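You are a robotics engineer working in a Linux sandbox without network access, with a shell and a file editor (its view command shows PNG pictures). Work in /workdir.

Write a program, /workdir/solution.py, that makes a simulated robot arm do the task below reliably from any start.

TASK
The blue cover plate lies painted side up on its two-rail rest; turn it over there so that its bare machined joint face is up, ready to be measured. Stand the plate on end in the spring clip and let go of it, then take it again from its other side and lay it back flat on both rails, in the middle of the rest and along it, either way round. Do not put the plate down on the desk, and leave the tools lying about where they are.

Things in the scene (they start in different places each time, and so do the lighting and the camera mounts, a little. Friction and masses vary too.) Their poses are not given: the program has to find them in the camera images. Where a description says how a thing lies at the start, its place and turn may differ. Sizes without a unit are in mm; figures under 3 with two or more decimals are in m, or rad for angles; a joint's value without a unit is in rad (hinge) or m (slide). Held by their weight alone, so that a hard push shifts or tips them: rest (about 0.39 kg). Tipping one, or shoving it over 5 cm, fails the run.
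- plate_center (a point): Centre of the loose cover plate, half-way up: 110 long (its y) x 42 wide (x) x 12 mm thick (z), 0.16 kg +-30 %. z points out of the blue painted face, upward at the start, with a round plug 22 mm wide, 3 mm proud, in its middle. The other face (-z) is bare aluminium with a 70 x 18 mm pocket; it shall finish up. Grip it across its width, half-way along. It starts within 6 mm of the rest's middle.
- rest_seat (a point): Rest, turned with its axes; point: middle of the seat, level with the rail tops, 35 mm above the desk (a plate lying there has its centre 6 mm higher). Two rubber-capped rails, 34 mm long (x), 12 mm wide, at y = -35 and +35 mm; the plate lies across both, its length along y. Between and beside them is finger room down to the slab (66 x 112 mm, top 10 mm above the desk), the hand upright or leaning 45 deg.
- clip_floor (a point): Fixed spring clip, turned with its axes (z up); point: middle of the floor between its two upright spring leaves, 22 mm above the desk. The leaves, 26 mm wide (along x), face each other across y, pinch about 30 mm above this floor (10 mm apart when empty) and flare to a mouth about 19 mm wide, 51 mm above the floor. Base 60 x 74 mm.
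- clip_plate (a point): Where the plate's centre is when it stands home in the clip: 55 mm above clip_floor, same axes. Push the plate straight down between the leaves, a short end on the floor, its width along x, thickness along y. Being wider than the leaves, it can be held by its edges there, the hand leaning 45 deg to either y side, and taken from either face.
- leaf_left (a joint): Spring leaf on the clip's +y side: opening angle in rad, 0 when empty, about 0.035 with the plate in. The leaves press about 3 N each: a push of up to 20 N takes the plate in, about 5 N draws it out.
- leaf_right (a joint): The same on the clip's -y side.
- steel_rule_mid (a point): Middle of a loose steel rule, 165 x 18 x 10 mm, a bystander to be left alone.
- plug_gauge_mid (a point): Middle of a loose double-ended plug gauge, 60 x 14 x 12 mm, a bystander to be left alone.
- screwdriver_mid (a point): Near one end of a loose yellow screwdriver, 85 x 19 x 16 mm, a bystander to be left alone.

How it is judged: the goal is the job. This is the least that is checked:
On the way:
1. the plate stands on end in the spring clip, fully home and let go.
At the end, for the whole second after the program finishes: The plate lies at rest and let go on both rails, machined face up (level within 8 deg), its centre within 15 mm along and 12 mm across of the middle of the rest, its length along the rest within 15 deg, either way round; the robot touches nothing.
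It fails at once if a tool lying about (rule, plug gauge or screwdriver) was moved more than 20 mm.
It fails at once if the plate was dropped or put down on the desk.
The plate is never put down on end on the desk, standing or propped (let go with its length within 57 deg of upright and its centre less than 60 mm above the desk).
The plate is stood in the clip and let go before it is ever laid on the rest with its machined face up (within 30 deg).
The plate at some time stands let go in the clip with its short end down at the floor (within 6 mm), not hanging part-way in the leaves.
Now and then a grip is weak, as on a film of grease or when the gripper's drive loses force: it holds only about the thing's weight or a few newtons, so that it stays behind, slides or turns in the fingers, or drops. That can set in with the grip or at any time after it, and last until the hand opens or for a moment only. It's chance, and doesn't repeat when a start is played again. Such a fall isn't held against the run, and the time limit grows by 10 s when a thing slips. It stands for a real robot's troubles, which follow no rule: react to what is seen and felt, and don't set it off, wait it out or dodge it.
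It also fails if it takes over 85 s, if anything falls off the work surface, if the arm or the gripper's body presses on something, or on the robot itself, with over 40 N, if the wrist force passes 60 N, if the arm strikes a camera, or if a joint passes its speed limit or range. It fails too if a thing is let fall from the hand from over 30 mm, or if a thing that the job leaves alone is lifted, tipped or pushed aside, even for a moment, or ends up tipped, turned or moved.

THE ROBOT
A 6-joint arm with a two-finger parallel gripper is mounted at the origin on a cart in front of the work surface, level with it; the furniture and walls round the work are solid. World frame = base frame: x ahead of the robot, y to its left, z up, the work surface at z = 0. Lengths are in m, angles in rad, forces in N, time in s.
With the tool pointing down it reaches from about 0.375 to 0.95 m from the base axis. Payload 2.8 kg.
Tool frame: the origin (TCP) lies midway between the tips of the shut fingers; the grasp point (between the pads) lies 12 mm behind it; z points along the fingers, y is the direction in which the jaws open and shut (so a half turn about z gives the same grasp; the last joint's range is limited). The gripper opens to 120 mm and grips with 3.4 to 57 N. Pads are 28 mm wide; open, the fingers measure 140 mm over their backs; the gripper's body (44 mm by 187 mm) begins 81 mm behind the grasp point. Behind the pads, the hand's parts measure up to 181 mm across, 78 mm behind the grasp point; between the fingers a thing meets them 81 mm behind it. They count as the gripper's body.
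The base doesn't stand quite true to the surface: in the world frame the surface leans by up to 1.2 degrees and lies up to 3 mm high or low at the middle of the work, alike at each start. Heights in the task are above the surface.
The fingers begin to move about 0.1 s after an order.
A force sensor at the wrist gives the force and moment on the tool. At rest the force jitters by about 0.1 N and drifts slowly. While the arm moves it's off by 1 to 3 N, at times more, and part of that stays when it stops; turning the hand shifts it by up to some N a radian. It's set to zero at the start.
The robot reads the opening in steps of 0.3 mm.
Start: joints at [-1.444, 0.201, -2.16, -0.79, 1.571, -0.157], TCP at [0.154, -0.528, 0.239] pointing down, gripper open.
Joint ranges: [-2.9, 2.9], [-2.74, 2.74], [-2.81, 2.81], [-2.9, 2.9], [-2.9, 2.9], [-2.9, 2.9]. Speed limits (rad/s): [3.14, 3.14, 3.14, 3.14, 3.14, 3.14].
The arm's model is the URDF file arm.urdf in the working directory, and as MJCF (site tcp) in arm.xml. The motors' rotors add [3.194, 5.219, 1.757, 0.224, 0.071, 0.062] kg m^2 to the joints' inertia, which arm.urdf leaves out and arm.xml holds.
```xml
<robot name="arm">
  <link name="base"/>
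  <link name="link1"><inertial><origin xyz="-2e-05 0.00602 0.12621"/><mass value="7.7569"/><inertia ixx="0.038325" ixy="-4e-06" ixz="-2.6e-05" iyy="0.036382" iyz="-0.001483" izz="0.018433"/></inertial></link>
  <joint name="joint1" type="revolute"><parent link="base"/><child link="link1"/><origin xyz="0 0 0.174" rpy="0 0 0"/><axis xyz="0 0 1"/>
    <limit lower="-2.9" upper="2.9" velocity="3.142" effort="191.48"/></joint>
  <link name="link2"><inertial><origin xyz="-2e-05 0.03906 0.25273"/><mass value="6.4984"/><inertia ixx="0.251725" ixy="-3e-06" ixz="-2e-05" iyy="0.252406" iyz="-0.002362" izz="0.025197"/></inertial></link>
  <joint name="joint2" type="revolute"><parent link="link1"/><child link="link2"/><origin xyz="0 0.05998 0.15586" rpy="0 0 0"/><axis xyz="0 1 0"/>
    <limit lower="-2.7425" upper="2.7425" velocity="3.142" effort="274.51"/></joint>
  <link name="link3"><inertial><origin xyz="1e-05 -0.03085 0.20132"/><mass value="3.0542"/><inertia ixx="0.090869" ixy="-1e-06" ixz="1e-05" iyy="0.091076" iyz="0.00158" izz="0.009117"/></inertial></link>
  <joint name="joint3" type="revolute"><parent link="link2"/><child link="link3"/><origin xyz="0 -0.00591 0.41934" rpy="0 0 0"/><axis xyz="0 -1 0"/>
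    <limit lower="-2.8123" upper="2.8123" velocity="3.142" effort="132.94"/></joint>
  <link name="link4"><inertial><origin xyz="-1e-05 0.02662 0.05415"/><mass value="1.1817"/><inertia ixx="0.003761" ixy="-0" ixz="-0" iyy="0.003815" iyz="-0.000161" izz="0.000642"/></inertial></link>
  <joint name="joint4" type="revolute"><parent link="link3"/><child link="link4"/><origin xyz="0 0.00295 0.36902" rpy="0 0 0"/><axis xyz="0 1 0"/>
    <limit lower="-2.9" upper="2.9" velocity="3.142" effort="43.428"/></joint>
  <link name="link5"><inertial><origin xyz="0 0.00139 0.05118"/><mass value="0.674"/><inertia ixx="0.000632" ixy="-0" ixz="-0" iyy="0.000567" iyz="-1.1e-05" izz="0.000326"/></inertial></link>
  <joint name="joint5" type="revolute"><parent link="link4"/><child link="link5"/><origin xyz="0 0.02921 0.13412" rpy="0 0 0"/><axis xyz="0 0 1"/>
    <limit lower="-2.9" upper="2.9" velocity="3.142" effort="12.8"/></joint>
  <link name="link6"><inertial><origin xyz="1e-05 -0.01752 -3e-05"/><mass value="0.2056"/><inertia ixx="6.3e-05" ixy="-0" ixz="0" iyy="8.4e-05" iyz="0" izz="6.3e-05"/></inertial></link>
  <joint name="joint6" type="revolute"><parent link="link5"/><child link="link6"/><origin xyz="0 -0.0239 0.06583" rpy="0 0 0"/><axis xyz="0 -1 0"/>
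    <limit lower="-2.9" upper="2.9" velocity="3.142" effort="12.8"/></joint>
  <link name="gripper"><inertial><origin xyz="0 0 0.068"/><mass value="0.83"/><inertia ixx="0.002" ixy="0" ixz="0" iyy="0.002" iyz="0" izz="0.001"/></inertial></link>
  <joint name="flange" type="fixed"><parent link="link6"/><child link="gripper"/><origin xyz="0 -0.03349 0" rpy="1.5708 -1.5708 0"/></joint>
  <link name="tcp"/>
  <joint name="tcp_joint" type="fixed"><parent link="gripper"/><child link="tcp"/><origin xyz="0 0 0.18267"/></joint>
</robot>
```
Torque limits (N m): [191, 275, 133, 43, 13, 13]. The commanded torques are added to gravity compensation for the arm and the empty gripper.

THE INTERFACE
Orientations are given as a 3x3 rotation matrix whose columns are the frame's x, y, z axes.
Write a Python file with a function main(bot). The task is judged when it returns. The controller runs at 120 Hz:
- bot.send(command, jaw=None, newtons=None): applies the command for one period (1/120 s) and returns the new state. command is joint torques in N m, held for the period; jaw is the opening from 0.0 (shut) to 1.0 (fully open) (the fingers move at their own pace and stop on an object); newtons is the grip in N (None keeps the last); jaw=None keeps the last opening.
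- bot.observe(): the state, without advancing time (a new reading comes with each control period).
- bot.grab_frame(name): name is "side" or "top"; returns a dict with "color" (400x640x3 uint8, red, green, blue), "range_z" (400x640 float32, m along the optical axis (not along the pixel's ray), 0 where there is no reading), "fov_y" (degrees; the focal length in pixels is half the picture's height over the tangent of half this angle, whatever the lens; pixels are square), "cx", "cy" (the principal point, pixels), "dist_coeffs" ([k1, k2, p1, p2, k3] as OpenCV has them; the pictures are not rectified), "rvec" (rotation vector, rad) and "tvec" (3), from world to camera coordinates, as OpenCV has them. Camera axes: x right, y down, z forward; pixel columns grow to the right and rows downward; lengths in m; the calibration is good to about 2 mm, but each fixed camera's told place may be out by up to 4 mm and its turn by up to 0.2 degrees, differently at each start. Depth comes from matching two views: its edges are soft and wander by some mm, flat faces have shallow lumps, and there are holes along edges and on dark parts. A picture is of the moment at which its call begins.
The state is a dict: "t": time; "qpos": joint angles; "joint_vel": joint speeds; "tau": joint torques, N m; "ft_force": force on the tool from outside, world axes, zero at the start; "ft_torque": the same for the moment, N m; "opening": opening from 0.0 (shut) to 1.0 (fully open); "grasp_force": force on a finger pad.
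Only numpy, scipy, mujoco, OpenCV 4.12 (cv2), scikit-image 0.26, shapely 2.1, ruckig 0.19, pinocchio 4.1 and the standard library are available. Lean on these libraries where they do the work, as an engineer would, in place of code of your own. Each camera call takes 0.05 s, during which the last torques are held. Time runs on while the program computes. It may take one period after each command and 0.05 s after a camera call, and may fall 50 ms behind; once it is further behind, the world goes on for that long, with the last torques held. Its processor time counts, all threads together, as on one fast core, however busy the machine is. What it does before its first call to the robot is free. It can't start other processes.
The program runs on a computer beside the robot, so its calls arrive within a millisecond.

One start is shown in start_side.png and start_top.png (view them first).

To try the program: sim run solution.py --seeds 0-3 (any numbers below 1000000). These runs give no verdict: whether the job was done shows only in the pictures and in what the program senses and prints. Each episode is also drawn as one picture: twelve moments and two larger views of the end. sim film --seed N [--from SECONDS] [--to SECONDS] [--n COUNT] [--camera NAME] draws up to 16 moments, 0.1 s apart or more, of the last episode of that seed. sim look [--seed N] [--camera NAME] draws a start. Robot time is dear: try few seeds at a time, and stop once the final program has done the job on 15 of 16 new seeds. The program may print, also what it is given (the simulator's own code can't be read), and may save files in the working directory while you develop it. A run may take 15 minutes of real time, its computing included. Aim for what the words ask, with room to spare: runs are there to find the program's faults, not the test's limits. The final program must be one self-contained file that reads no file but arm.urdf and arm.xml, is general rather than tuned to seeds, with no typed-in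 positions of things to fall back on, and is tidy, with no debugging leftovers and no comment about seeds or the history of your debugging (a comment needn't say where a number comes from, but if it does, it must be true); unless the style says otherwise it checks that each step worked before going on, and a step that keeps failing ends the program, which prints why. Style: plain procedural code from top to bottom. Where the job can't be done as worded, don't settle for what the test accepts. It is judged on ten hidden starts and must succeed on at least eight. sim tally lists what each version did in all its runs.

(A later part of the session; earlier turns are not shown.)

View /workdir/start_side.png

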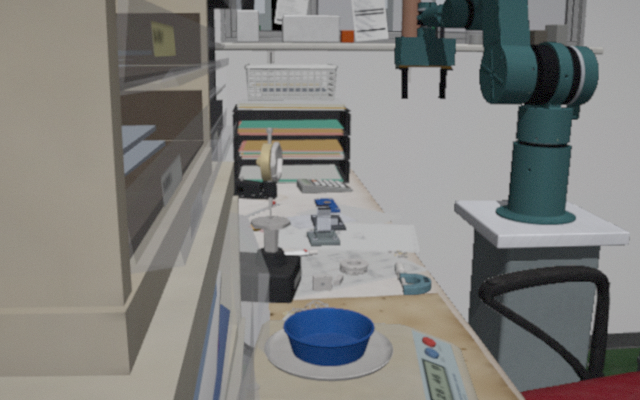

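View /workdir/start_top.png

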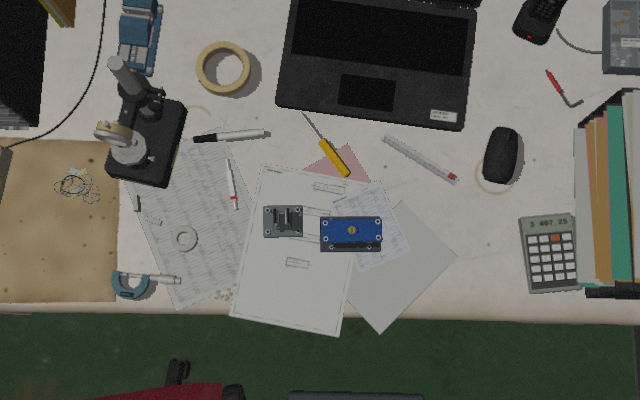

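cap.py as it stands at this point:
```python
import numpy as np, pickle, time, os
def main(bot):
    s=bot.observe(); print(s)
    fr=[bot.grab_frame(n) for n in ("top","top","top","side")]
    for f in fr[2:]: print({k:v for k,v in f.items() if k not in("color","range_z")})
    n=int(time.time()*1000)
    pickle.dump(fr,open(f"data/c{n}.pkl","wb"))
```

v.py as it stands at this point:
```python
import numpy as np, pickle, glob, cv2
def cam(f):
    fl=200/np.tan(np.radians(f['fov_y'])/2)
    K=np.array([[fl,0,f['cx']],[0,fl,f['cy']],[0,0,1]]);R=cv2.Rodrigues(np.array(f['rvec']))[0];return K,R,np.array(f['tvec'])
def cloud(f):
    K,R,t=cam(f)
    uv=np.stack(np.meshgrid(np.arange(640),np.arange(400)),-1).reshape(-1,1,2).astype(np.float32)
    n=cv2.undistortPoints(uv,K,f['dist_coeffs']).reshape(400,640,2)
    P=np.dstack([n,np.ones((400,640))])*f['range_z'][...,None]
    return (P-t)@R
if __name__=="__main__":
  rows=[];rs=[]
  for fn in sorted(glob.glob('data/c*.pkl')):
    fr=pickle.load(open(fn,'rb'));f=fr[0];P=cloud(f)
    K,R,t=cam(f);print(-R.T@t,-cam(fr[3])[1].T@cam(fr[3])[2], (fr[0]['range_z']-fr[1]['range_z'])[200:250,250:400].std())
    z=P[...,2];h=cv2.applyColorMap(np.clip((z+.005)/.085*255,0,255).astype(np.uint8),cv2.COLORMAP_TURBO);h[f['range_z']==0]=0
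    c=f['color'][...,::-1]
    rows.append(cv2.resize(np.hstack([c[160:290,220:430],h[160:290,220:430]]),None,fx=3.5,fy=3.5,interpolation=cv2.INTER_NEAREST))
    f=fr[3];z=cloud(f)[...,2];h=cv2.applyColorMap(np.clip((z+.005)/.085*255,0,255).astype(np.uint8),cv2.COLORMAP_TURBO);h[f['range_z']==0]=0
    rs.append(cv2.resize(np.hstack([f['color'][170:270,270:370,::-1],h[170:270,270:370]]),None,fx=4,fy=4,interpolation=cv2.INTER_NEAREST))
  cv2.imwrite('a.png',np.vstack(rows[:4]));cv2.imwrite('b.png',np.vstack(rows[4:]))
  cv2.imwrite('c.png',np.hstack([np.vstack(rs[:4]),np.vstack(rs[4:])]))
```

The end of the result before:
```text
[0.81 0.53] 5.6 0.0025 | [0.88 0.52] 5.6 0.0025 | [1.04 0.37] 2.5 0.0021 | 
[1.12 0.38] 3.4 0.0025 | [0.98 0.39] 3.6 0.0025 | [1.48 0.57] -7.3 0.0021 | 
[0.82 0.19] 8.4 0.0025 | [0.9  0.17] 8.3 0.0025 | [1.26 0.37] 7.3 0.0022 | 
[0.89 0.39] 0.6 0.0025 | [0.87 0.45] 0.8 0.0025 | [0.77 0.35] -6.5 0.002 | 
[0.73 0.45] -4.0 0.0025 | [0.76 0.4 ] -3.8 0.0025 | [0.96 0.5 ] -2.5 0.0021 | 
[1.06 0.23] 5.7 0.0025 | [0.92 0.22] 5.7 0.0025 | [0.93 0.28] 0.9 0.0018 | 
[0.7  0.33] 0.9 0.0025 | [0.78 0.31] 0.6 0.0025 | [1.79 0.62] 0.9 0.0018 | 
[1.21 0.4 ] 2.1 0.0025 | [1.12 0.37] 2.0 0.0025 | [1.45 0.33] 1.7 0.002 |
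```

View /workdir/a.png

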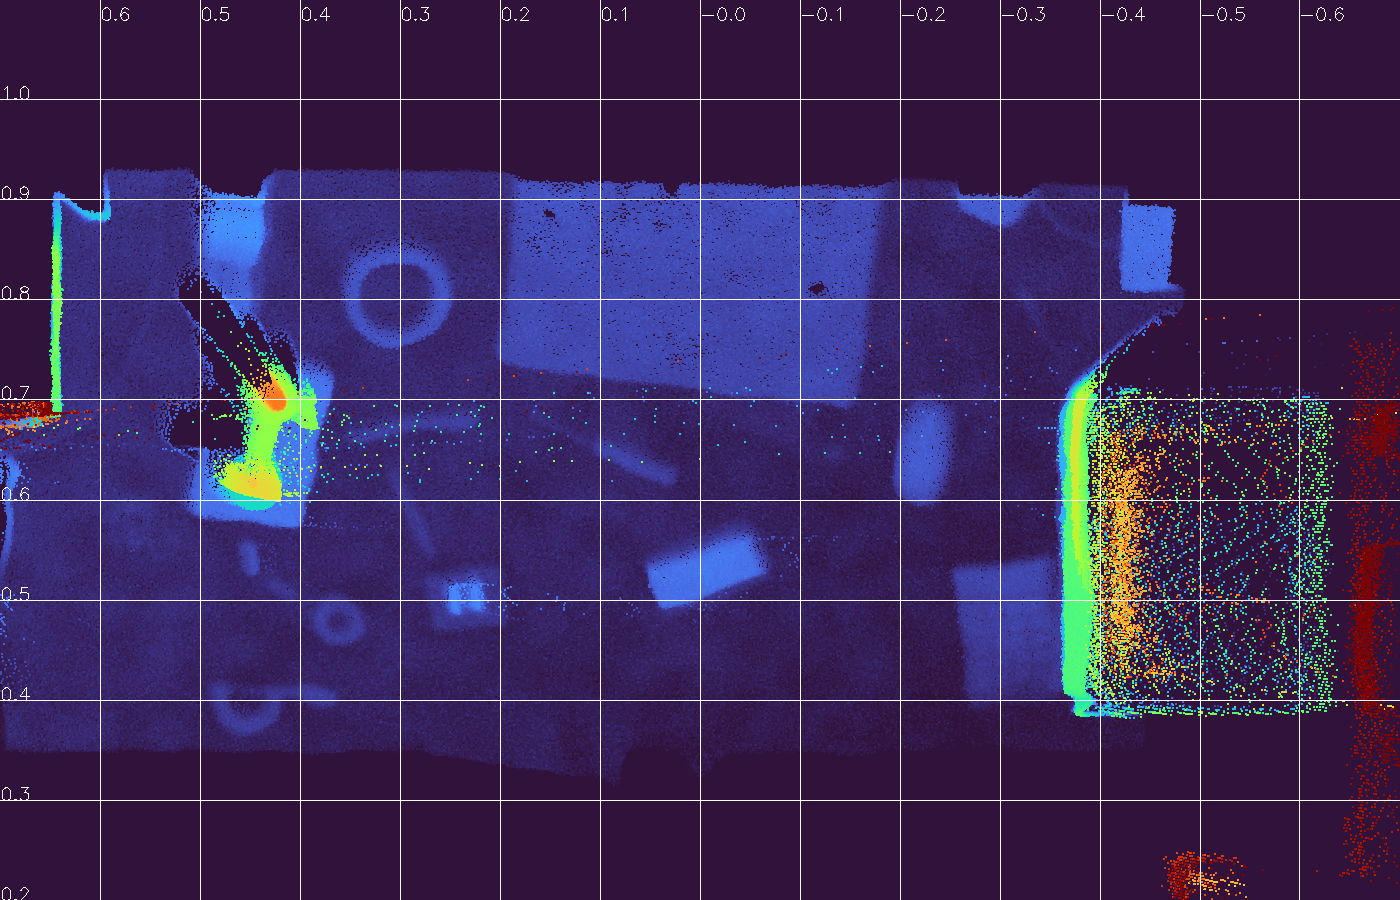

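```bash
cd /workdir; cat > k.py <<'E'
import mujoco,numpy as np
from scipy.spatial.transform import Rotation as Ro
m=mujoco.MjModel.from_xml_path('arm.xml');d=mujoco.MjData(m)
def fk(q):
    d.qpos[:]=q;mujoco.mj_kinematics(m,d);mujoco.mj_comPos(m,d);J=np.zeros((6,6));mujoco.mj_jacSite(m,d,J[:3],J[3:],0)
    return d.site_xpos[0].copy(),d.site_xmat[0].reshape(3,3).copy(),J
def ik(p,R,q):
    for i in range(100):
        a,b,J=fk(q);e=np.r_[p-a,Ro.from_matrix(R@b.T).as_rotvec()];dq=np.linalg.solve(J,e);q=q+dq*min(1,.2/abs(dq).max())
        if abs(e).max()<1e-6:break
    return q
q0=np.array([-1.444,0.201,-2.16,-0.79,1.571,-0.157]);p,R0,_=fk(q0);print(p,R0.round(2))
Rd=np.array([[0,1,0],[1,0,0],[0,0,-1.]])
np.set_printoptions(precision=2,suppress=True,linewidth=150)
for x,y in[(.42,-.08),(.42,.25),(.57,.25),(.57,-.08)]:
  for yaw in(-25,25):
    for l in(-45,45):
      R=Ro.from_euler('ZX',[yaw,l],degrees=True).as_matrix()@Rd
      q=ik(np.array([x,y,.04]),R,np.array([0,.2,-2.16,-.79,1.57,1.4]));fk(q)
      print(x,y,yaw,l,q,d.xpos[4],d.xpos[6])
E
python k.py
```

```text
[ 0.15429111 -0.52802933  0.23846943] [[ 0.28 -0.96  0.  ]
 [-0.96 -0.28  0.  ]
 [-0.   -0.   -1.  ]]
0.42 -0.08 -25 -45 [-0.03  0.7  -2.35 -1.1   0.87 -1.02] [0.31 0.05 0.28] [0.48 0.06 0.19]
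0.42 -0.08 -25 45 [-0.8   0.74 -2.57 -1.39  2.29 -2.06] [ 0.2  -0.12  0.28] [ 0.36 -0.22  0.19]
0.42 -0.08 25 -45 [-0.04  1.41 -2.48 -2.74  0.89  4.09] [0.17 0.05 0.13] [0.36 0.06 0.19]
0.42 -0.08 25 45 [-0.6   0.6  -2.12 -0.44  1.94  3.54] [ 0.35 -0.17  0.34] [ 0.48 -0.22  0.19]
0.42 0.25 -25 -45 [ 0.55  0.71 -1.85 -0.3   1.17 -0.44] [0.38 0.3  0.34] [0.48 0.39 0.19]
0.42 0.25 -25 45 [ 0.03  1.39 -2.47 -2.72  2.26 -0.95] [0.17 0.06 0.13] [0.36 0.11 0.19]
0.42 0.25 25 -45 [ 0.7   0.78 -2.26 -1.22  0.82  5.07] [0.22 0.26 0.26] [0.36 0.39 0.19]
0.42 0.25 25 45 [ 0.02  0.7  -2.34 -1.08  2.27  4.15] [0.31 0.06 0.28] [0.48 0.11 0.19]
0.57 0.25 -25 -45 [ 0.45  0.91 -1.43 -0.11  1.11 -0.53] [0.51 0.31 0.33] [0.63 0.39 0.19]
0.57 0.25 -25 45 [ 0.02  1.18 -2.16 -2.18  2.26 -0.96] [0.32 0.06 0.13] [0.51 0.11 0.19]
0.57 0.25 25 -45 [ 0.55  0.92 -1.94 -1.17  0.79  4.87] [0.34 0.28 0.23] [0.51 0.39 0.19]
0.57 0.25 25 45 [ 0.02  0.81 -1.9  -0.75  2.27  4.15] [0.46 0.06 0.29] [0.63 0.11 0.19]
0.57 -0.08 -25 -45 [-0.02  0.8  -1.91 -0.76  0.87 -1.01] [0.46 0.05 0.28] [0.63 0.06 0.19]
0.57 -0.08 -25 45 [-0.6   0.84 -2.21 -1.32  2.34 -1.79] [ 0.32 -0.15  0.24] [ 0.51 -0.22  0.19]
0.57 -0.08 25 -45 [-0.02  1.18 -2.16 -2.19  0.89  4.1 ] [0.31 0.05 0.13] [0.51 0.06 0.19]
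0.57 -0.08 25 45 [-0.48  0.78 -1.7  -0.25  2.02  3.64] [ 0.49 -0.19  0.33] [ 0.63 -0.22  0.19]
```

```bash
cd /workdir; sim run cap.py --seeds 8-31 >/dev/null; cat > per.py <<'E'
import numpy as np, cv2
from v import cam,cloud
import pickle,glob
ims=[]
for fn in sorted(glob.glob('data/c*.pkl')):
    f=pickle.load(open(fn,'rb'))[0];K,R,t=cam(f)
    xs=np.arange(.66,.36,-.0015);ys=np.arange(.35,-.2,-.0015)
    G=np.stack(np.meshgrid(xs,ys,[.02],indexing='ij'),-1).reshape(-1,3)
    uv=cv2.projectPoints(G,f['rvec'],f['tvec'],K,f['dist_coeffs'])[0].reshape(len(xs),len(ys),2).astype(np.float32)
    im=cv2.remap(f['color'][...,::-1],uv,None,1)
    for x in(.4,.5,.6): im[int((.66-x)/.0015)]=(0,0,255)
    for y in(-.1,0,.1,.2,.3): im[:,int((.35-y)/.0015)]=(0,0,255)
    ims.append(im)
cv2.imwrite('a.png',np.vstack([np.hstack(ims[i:i+4]) for i in range(0,32,4)]))
E
python per.py
```

View /workdir/a.png

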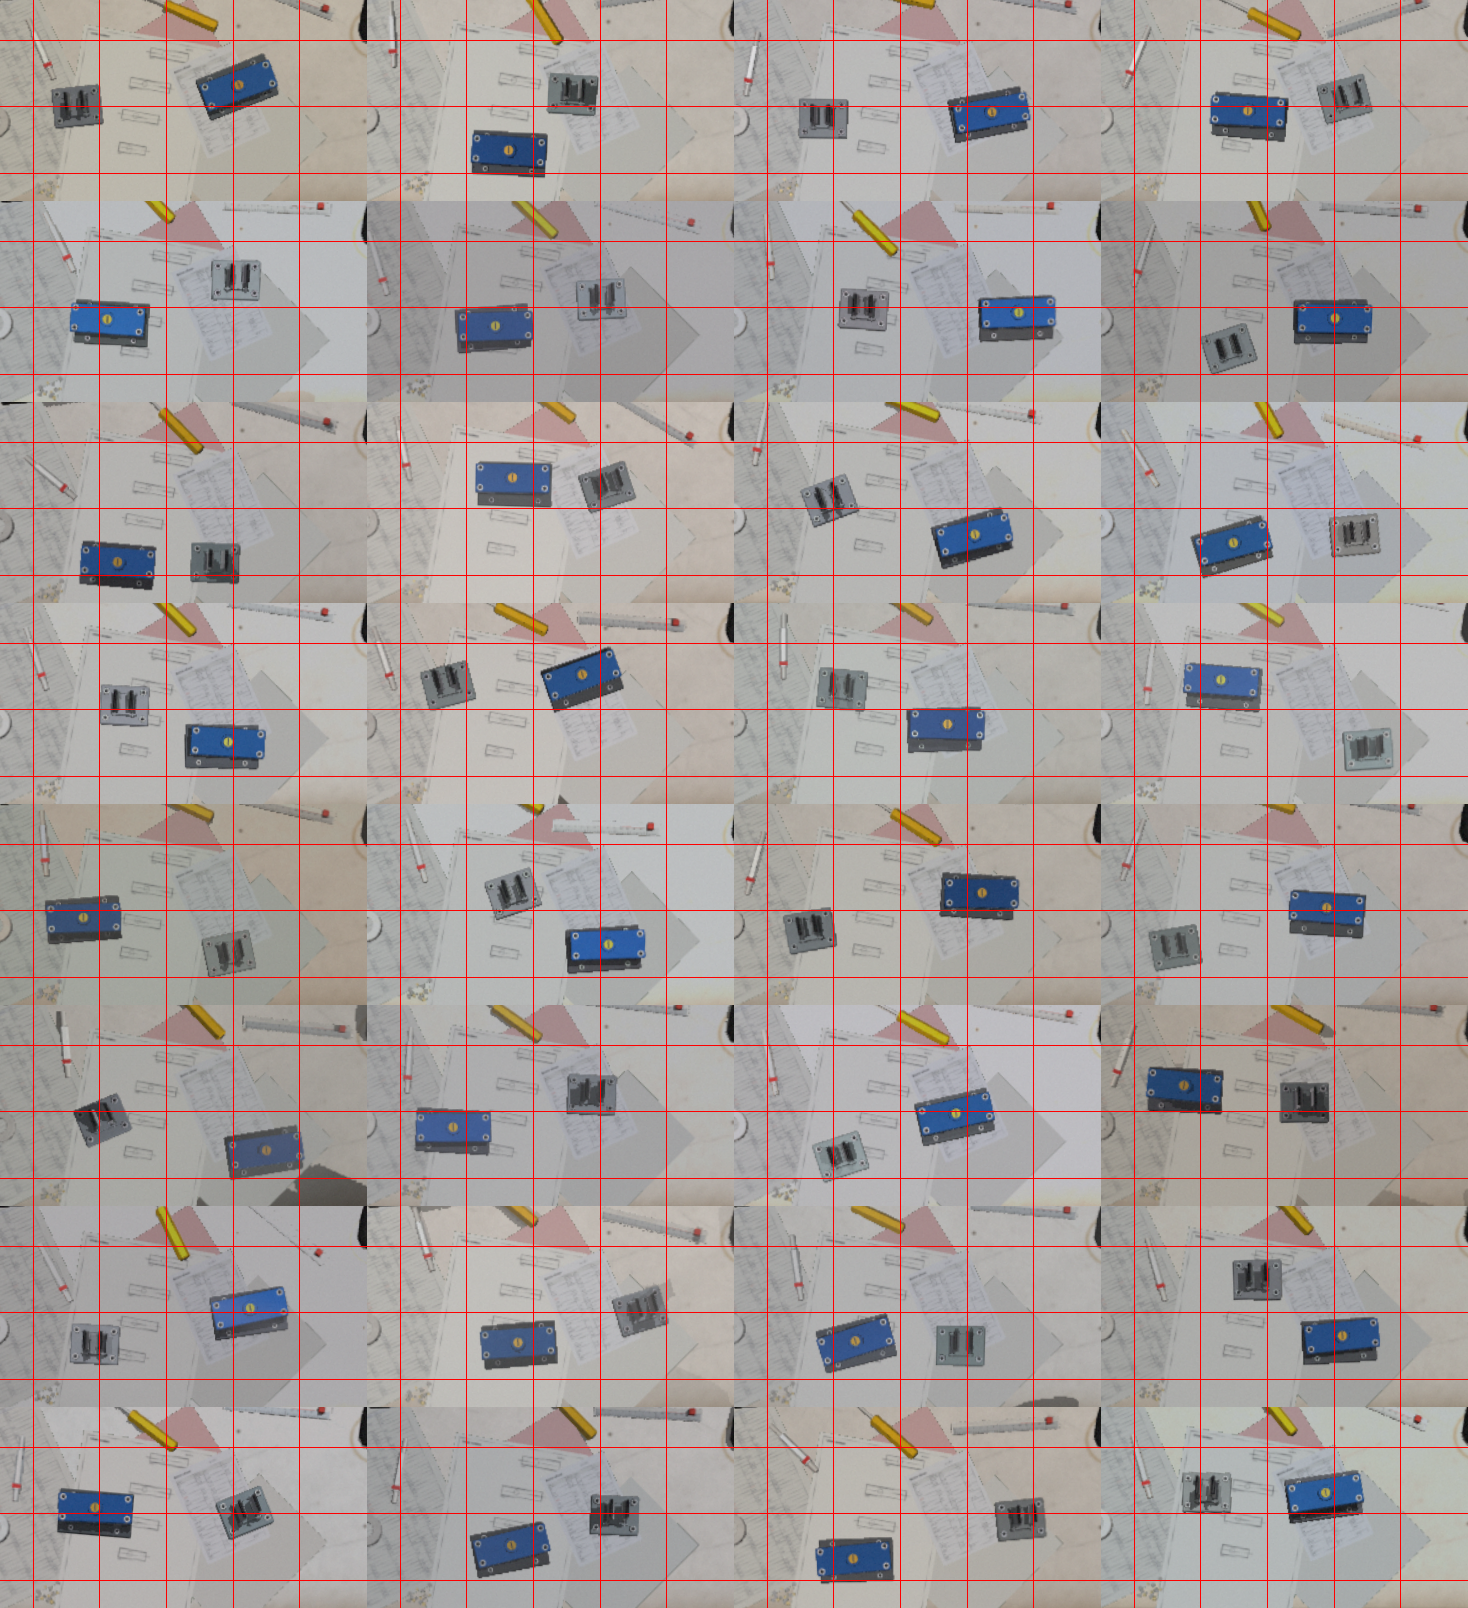

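```bash
cd /workdir; cat > core.py <<'E'
from types import SimpleNamespace
import cv2, mujoco, numpy as np
from scipy.spatial.transform import Rotation
DT=1/120
PLATE=np.array([.042,.110,.012])
CORNERS=np.array([[x,y,z] for x in(-.5,.5) for y in(-.5,.5) for z in(-.5,.5)])
def pose(p=(0,0,0),R=np.eye(3)):
    T=np.eye(4);T[:3,:3]=R;T[:3,3]=p;return T
def turn(axis,a): return pose(R=Rotation.from_euler(axis,a).as_matrix())
def apply(T,P): return P@T[:3,:3].T+T[:3,3]
inv=np.linalg.inv
def make_view(frames):
    f=frames[0];fl=200/np.tan(np.radians(f['fov_y'])/2)
    K=np.array([[fl,0,f['cx']],[0,fl,f['cy']],[0,0,1]])
    T=pose(f['tvec'],cv2.Rodrigues(np.asarray(f['rvec'],float))[0])
    uv=np.stack(np.meshgrid(np.arange(640),np.arange(400)),-1).reshape(-1,1,2).astype(np.float32)
    n=cv2.undistortPoints(uv,K,f['dist_coeffs']).reshape(400,640,2)
    r=np.array([f['range_z'] for f in frames]);c=(r>0).sum(0)
    z=r.sum(0)/np.maximum(c,1);z[c==0]=np.nan
    return SimpleNamespace(K=K,T=T,dist=f['dist_coeffs'],color=np.mean([f['color'] for f in frames],0,dtype=np.float32),cloud=apply(inv(T),np.dstack([n,np.ones((400,640))])*z[...,None]))
def project(v,P):
    c=apply(v.T,P);n=c[...,:2]/c[...,2:];n=n*(1+v.dist[0]*(n*n).sum(-1,keepdims=True))
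    return n*v.K[0,0]+v.K[:2,2]
def sample(img,uv):
    uv=uv.astype(np.float32);return cv2.remap(img,uv,None,cv2.INTER_LINEAR)
def fit_desk(v):
    P=v.cloud[::3,::3].reshape(-1,3);P=P[(np.hypot(P[:,0],P[:,1])<.8)&(abs(P[:,2])<.025)]
    A=np.c_[P[:,:2],np.ones(len(P))];k=np.ones(len(P),bool)
    for tol in(.008,.006,.004,.004,.004,.004):
        w=np.linalg.lstsq(A[k],P[k,2],rcond=None)[0];k=abs(A@w-P[:,2])<tol
    n=np.array([-w[0],-w[1],1]);n/=np.linalg.norm(n)
    return pose((0,0,w[2]),Rotation.align_vectors([n],[[0,0,1]])[0].as_matrix())
def blueness(c): return (c[...,2]-c[...,0])/(c.sum(-1)+30)
def fit_outline(v,img,T,size,reach=(4,2,2)):
    for r in reach:
        C=CORNERS*size;uv=project(v,apply(T,C));h=cv2.convexHull(uv.astype(np.float32),returnPoints=False)[:,0]
        pts=[];nor=[]
        for a,b in zip(h,np.roll(h,-1)):
            d=uv[b]-uv[a];L=np.hypot(*d)
            if L<10: continue
            s=np.linspace(3/L,1-3/L,int(L))[:,None];pts.append(C[a]+s*(C[b]-C[a]));nor.append(np.tile([d[1]/L,-d[0]/L],(len(s),1)))
        pts=np.vstack(pts);nor=np.vstack(nor);u=project(v,apply(T,pts))
        o=np.arange(-r-1,r+1.01,.25);pr=sample(img,u[:,None]+o[:,None]*nor[:,None])
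        g=np.maximum(pr[:,:-6]-pr[:,6:],0)**4;oo=o[3:-3]
        g=g*(abs(oo-oo[g.argmax(1)][:,None])<1.3)
        off=(g*oo).sum(1)/(g.sum(1)+1e-20)
        mv=[pose((1e-3,0,0)),pose((0,1e-3,0)),turn('z',1e-3)]
        J=np.stack([((project(v,apply(T@m,pts))-u)*nor).sum(1) for m in mv],1)
        w=np.ones(len(off))
        for _ in range(6):
            x=np.linalg.lstsq(J*w[:,None],off*w,rcond=None)[0];e=off-J@x;w=1/np.sqrt(1+(e/.5)**2)
        T=T@pose((x[0]*1e-3,x[1]*1e-3,0))@turn('z',x[2]*1e-3)
    return T,np.mean(abs(e)<.75)
def find_plate(v,desk):
    Q=apply(inv(desk),v.cloud)
    m=((blueness(v.color)>.1)&(abs(Q[...,2]-.047)<.015)&(np.hypot(Q[...,0],Q[...,1])<.8)).astype(np.uint8)
    m=cv2.morphologyEx(m,cv2.MORPH_CLOSE,np.ones((3,3)))
    n,l,st,_=cv2.connectedComponentsWithStats(m);best=None
    for i in range(1,n):
        if st[i,4]<400: continue
        P=Q[l==i];P=P[np.isfinite(P[:,0])]
        c,(a,b),ang=cv2.minAreaRect(P[:,:2].astype(np.float32))
        if a>b:a,b,ang=b,a,ang+90
        e=abs(a-.042)+abs(b-.11)
        if best is None or e<best[0]:best=e,c,np.radians((ang+90)%180-90)
    T=desk@pose((*best[1],.041))@turn('z',best[2])
    return fit_outline(v,blueness(v.color),T,PLATE)
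def height_map(v,desk,c,half,step=.002):
    Q=apply(inv(desk),v.cloud[::1,::1]).reshape(-1,3);n=int(2*half/step)
    Q=Q[(abs(Q[:,:2]-c)<half-step).all(1)]
    ij=((Q[:,:2]-c+half)/step+.5).astype(int);k=ij[:,0]*n+ij[:,1]
    s=np.bincount(k,Q[:,2],n*n).reshape(n,n);w=np.bincount(k,None,n*n).reshape(n,n).astype(float)
    return (cv2.GaussianBlur(s,(0,0),.7)/(cv2.GaussianBlur(w,(0,0),.7)+1e-6)).astype(np.float32)
def find_clip(v,desk,c):
    H=height_map(v,desk,c,.4);g=np.arange(-25,26)*.002;X,Y=np.meshgrid(g,g,indexing='ij');best=(np.inf,)
    for a in np.radians(np.arange(-90,90,10)):
        x=abs(X*np.cos(a)+Y*np.sin(a));y=abs(-X*np.sin(a)+Y*np.cos(a))
        t=.012*((x<.03)&(y<.037))+.055*((x<.013)&(y>.006)&(y<.017))+.02*((x<.013)&(y<=.006))
        r=cv2.matchTemplate(H,cv2.GaussianBlur(t.astype(np.float32),(0,0),1),cv2.TM_SQDIFF)
        m,_,(j,i),_=cv2.minMaxLoc(r)
        if m<best[0]:best=m,c-.4+(np.array([i,j])+25)*.002,a
    T=desk@pose((*best[1],.006))@turn('z',best[2])
    T2,q=fit_outline(v,-np.log(v.color.mean(-1)+5),T,np.array([.06,.074,.012]),(5,3,2,2))
    return T2,q,np.sqrt(best[0])/51,T
E
cat > t1.py <<'E'
from core import *
import pickle,glob,time
ims=[]
np.set_printoptions(precision=1,suppress=True,linewidth=170)
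def rect(v,T,z,hx=.045,hy=.065,img=None):
    G=np.stack(np.meshgrid(np.arange(hx,-hx-1e-6,-.0005),np.arange(hy,-hy-1e-6,-.0005),[z],indexing='ij'),-1)[:,:,0]
    return sample(v.color,project(v,apply(T,G)))[...,::-1]
A=[];B=[];Cc=[]
for fn in sorted(glob.glob('data/c*.pkl')):
    v=make_view(pickle.load(open(fn,'rb'))[:3]);t=time.process_time();desk=fit_desk(v)
    P,q=find_plate(v,desk);C,qc,e,C0=find_clip(v,desk,P[:2,3]);R,qr=fit_outline(v,-np.log(v.color.mean(-1)+5),P@pose((0,0,-.036)),np.array([.066,.112,.01]),(5,3,2,2))
    yaw=lambda T:np.degrees(np.arctan2(T[1,0],T[0,0])).round(1)
    print(np.degrees(desk[:2,2]).round(2).tolist(),P[:3,3]*1e3,yaw(P),q.round(2),C[:3,3]*1e3,yaw(C),qc.round(2),round(e*1e3,1),(inv(C)@C0)[:2,3]*1e3,(inv(R)@P)[:2,3]*1e3,yaw(inv(R)@P),qr.round(2),round(time.process_time()-t,2))
    A.append(rect(v,C,.006));B.append(rect(v,P,.006));Cc.append(rect(v,R,.005))
cv2.imwrite('a.png',np.vstack([np.hstack(A[i:i+6]) for i in range(0,30,6)]+[np.hstack([np.mean(A,0),np.mean(B,0),np.mean(Cc,0)]*2)]))
cv2.imwrite('b.png',cv2.resize(np.hstack([np.mean(A,0),np.mean(B,0),np.mean(Cc,0)]),None,fx=2,fy=2))
E
python t1.py
```

View /workdir/a.png

```text
[-0.94, -0.44] [527.3  -4.2  46.3] 20.3 0.93 [501.9 235.2  12.7] 5.8 0.99 4.4 [1.3 0.3] [-2.5  3.7] -1.3 0.86 0.26
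[-1.1, -0.39] [431.8 137.7  43.3] -3.6 0.96 [520.6  42.1   9.4] -4.3 0.99 4.5 [ 3.  -0.3] [1.2 0.5] -0.4 0.91 0.2
[-0.91, -0.11] [487.2 -32.3  48.3] 10.5 0.91 [483.3 216.9  13.8] -1.5 1.0 4.5 [1.6 2.8] [-2.1 -0.9] -0.5 0.85 0.2
[-1.01, -0.32] [490.4 130.4  41.5] -3.0 0.98 [514.3 -16.1   6.1] 15.1 1.0 4.6 [ 0.9 -4. ] [3.1 3.6] 2.2 0.86 0.22
[-0.85, -0.29] [479.9 188.4  37. ] -4.2 1.0 [545.1  -4.8   2. ] -0.7 0.97 4.7 [ 4.6 -0.8] [0.6 4.9] -0.5 0.82 0.2
[-1.08, -0.19] [468.9 156.7  45.8] 1.9 0.98 [514.4  -1.1  11.1] 3.9 0.99 5.0 [ 2.1 -2.4] [-1.8 -4.9] -3.4 0.88 0.2
[-0.88, -0.26] [489.1 -72.5  40.7] 2.0 0.91 [499.6 156.3   6.9] -4.7 0.98 4.2 [1.2 1.3] [3.2 2. ] -0.1 0.82 0.2
[-1.16, -0.31] [480.6   2.7  41.9] -1.1 1.0 [440.5 159.5   7. ] 18.3 1.0 4.1 [2.2 0.5] [-0.2 -2.2] -1.8 0.92 0.2
[-0.82, -0.23] [417.4 173.2  43.1] -3.9 0.99 [420.6  27.3   7.6] -2.3 0.97 4.4 [ 0.8 -2.1] [ 1.1 -1.2] 0.8 0.92 0.2
[-1.01, -0.45] [542.1 132.1  41.3] -0.8 0.89 [535.5 -10.5   5.1] 18.3 1.0 4.6 [ 3.1 -4.7] [3.  2.8] 0.5 0.86 0.2
[-1.02, -0.28] [456.9  -7.2  47.9] 13.1 0.91 [513.6 207.4  15. ] 20.4 0.97 4.7 [3.3 0.2] [-0.2  0.3] -3.6 0.82 0.2
[-0.85, -0.26] [445.8 152.   39.9] 14.6 0.96 [462.8 -31.2   4.3] 4.9 1.0 4.4 [ 0.6 -2.9] [ 0.  -2.4] -2.2 0.86 0.2
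[-1.15, -0.35] [448.3  11.   42.5] -3.5 0.99 [508.4 164.1   9.6] -2.6 1.0 5.0 [1.6 2.9] [ 2.5 -6. ] -2.7 0.88 0.23
[-0.97, -0.24] [547.5  30.   42. ] 20.1 0.99 [539.2 229.9   7.7] 14.7 0.94 4.4 [ 2.  -0.5] [1.1 3.3] 1.2 0.86 0.21
[-1.15, -0.25] [474.5  32.6  46.6] -1.1 0.99 [532.2 188.6  13.4] -5.9 1.0 4.6 [1.9 2.1] [ 3.4 -2.1] -2.9 0.87 0.2
[-0.88, -0.36] [538.6 168.8  47.7] -4.0 0.69 [441.6 -51.    9.8] 4.5 1.0 4.3 [ 2.8 -0.5] [3.5 3. ] 0.3 0.89 0.2
[-0.88, -0.28] [486.2 223.6  41.7] 2.0 0.94 [437.7   6.3   4.9] 11.8 1.0 3.9 [ 2.1 -1.2] [-2.5 -2.3] -2.7 0.94 0.2
[-1.02, -0.12] [446.4  -8.6  40.1] 1.9 1.0 [528.4 131.9   6.8] 18.7 0.97 4.4 [4.  0.2] [ 2.1 -3.9] -2.3 0.89 0.21
[-0.92, -0.39] [522.5 -18.5  39.9] -0.7 0.91 [472.5 237.4   5.8] 10.8 1.0 4.8 [2.1 1.6] [-1.7 -2. ] 2.7 0.83 0.19
[-0.94, -0.36] [500.2  14.2  44. ] -4.5 0.96 [446.5 239.6   9.5] 9.7 1.0 5.0 [-0.   2.6] [3.1 4.2] -0.5 0.85 0.2
[-0.88, -0.15] [439.8 -45.5  40. ] 8.0 0.95 [489.3 197.5   6.4] 22.7 0.98 4.0 [0.6 0.8] [-0.4  1.4] -1.3 0.86 0.21
[-1.1, -0.48] [472.7 218.6  48.2] 0.1 1.0 [527.1  13.4  12.5] -2.4 1.0 4.3 [ 3.6 -2.7] [ 1.5 -3.1] 3.2 0.93 0.2
[-0.97, -0.31] [493.8  20.1  42.4] 12.7 0.99 [434.6 191.    7.3] 18.0 0.99 4.5 [ 0.7 -1.2] [0.5 1.7] -0.1 0.86 0.2
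[-1.05, -0.31] [534.4 223.7  43.1] -5.9 0.99 [516.1  44.8   6.9] -0.7 0.96 5.9 [ 2.1 -1.1] [ 0.6 -1.3] -3.3 0.91 0.21
[-0.9, -0.37] [503.2 -21.7  40.6] 12.0 0.94 [454.7 209.    6.3] -2.9 1.0 4.3 [2.3 1.4] [2.5 2.6] 3.3 0.86 0.2
[-0.89, -0.23] [453.1 124.4  37.1] 3.9 1.0 [505.3 -61.8   2.2] 17.4 0.97 5.0 [ 0.4 -4.1] [-1.   2.8] -1.2 0.86 0.2
[-0.79, -0.33] [454.3 167.3  41.5] 17.7 0.98 [452.5  10.1   5.6] -1.1 1.0 4.5 [ 1.7 -0.8] [-1.6  0.1] 3.1 0.98 0.19
[-1.0, -0.07] [462.8  -9.   36.5] 6.3 1.0 [552.7 116.    3.2] 0.9 0.89 4.4 [ 2. -1.] [ 3. -1.] 2.7 0.9 0.2
[-1.02, -0.29] [504.5 206.1  44.2] -2.5 0.94 [503.9 -17.6   8. ] 21.7 1.0 4.6 [ 3.3 -3.9] [ 2.3 -1.8] 2.2 0.93 0.2
[-0.85, -0.25] [449.9 133.8  36.8] 14.2 1.0 [501.  -22.2   1.9] -2.2 0.99 4.6 [ 3.  -3.9] [ 0.9 -2.6] 3.0 0.87 0.19
[-0.83, -0.28] [430.6 170.7  39.6] 5.2 0.98 [493.9 -81.1   4.3] 5.5 1.0 4.3 [ 2.3 -2.5] [-1.3  3.1] 3.3 0.83 0.19
[-1.06, -0.41] [525.4  17.   47.3] 9.2 0.97 [533.2 192.1  13.7] -0.8 0.96 4.7 [3.9 2.8] [-0.8  1.7] 1.4 0.85 0.2
[ WARN:0@9.117] global loadsave.cpp:1063 imwrite_ Unsupported depth image for selected encoder is fallbacked to CV_8U.
```

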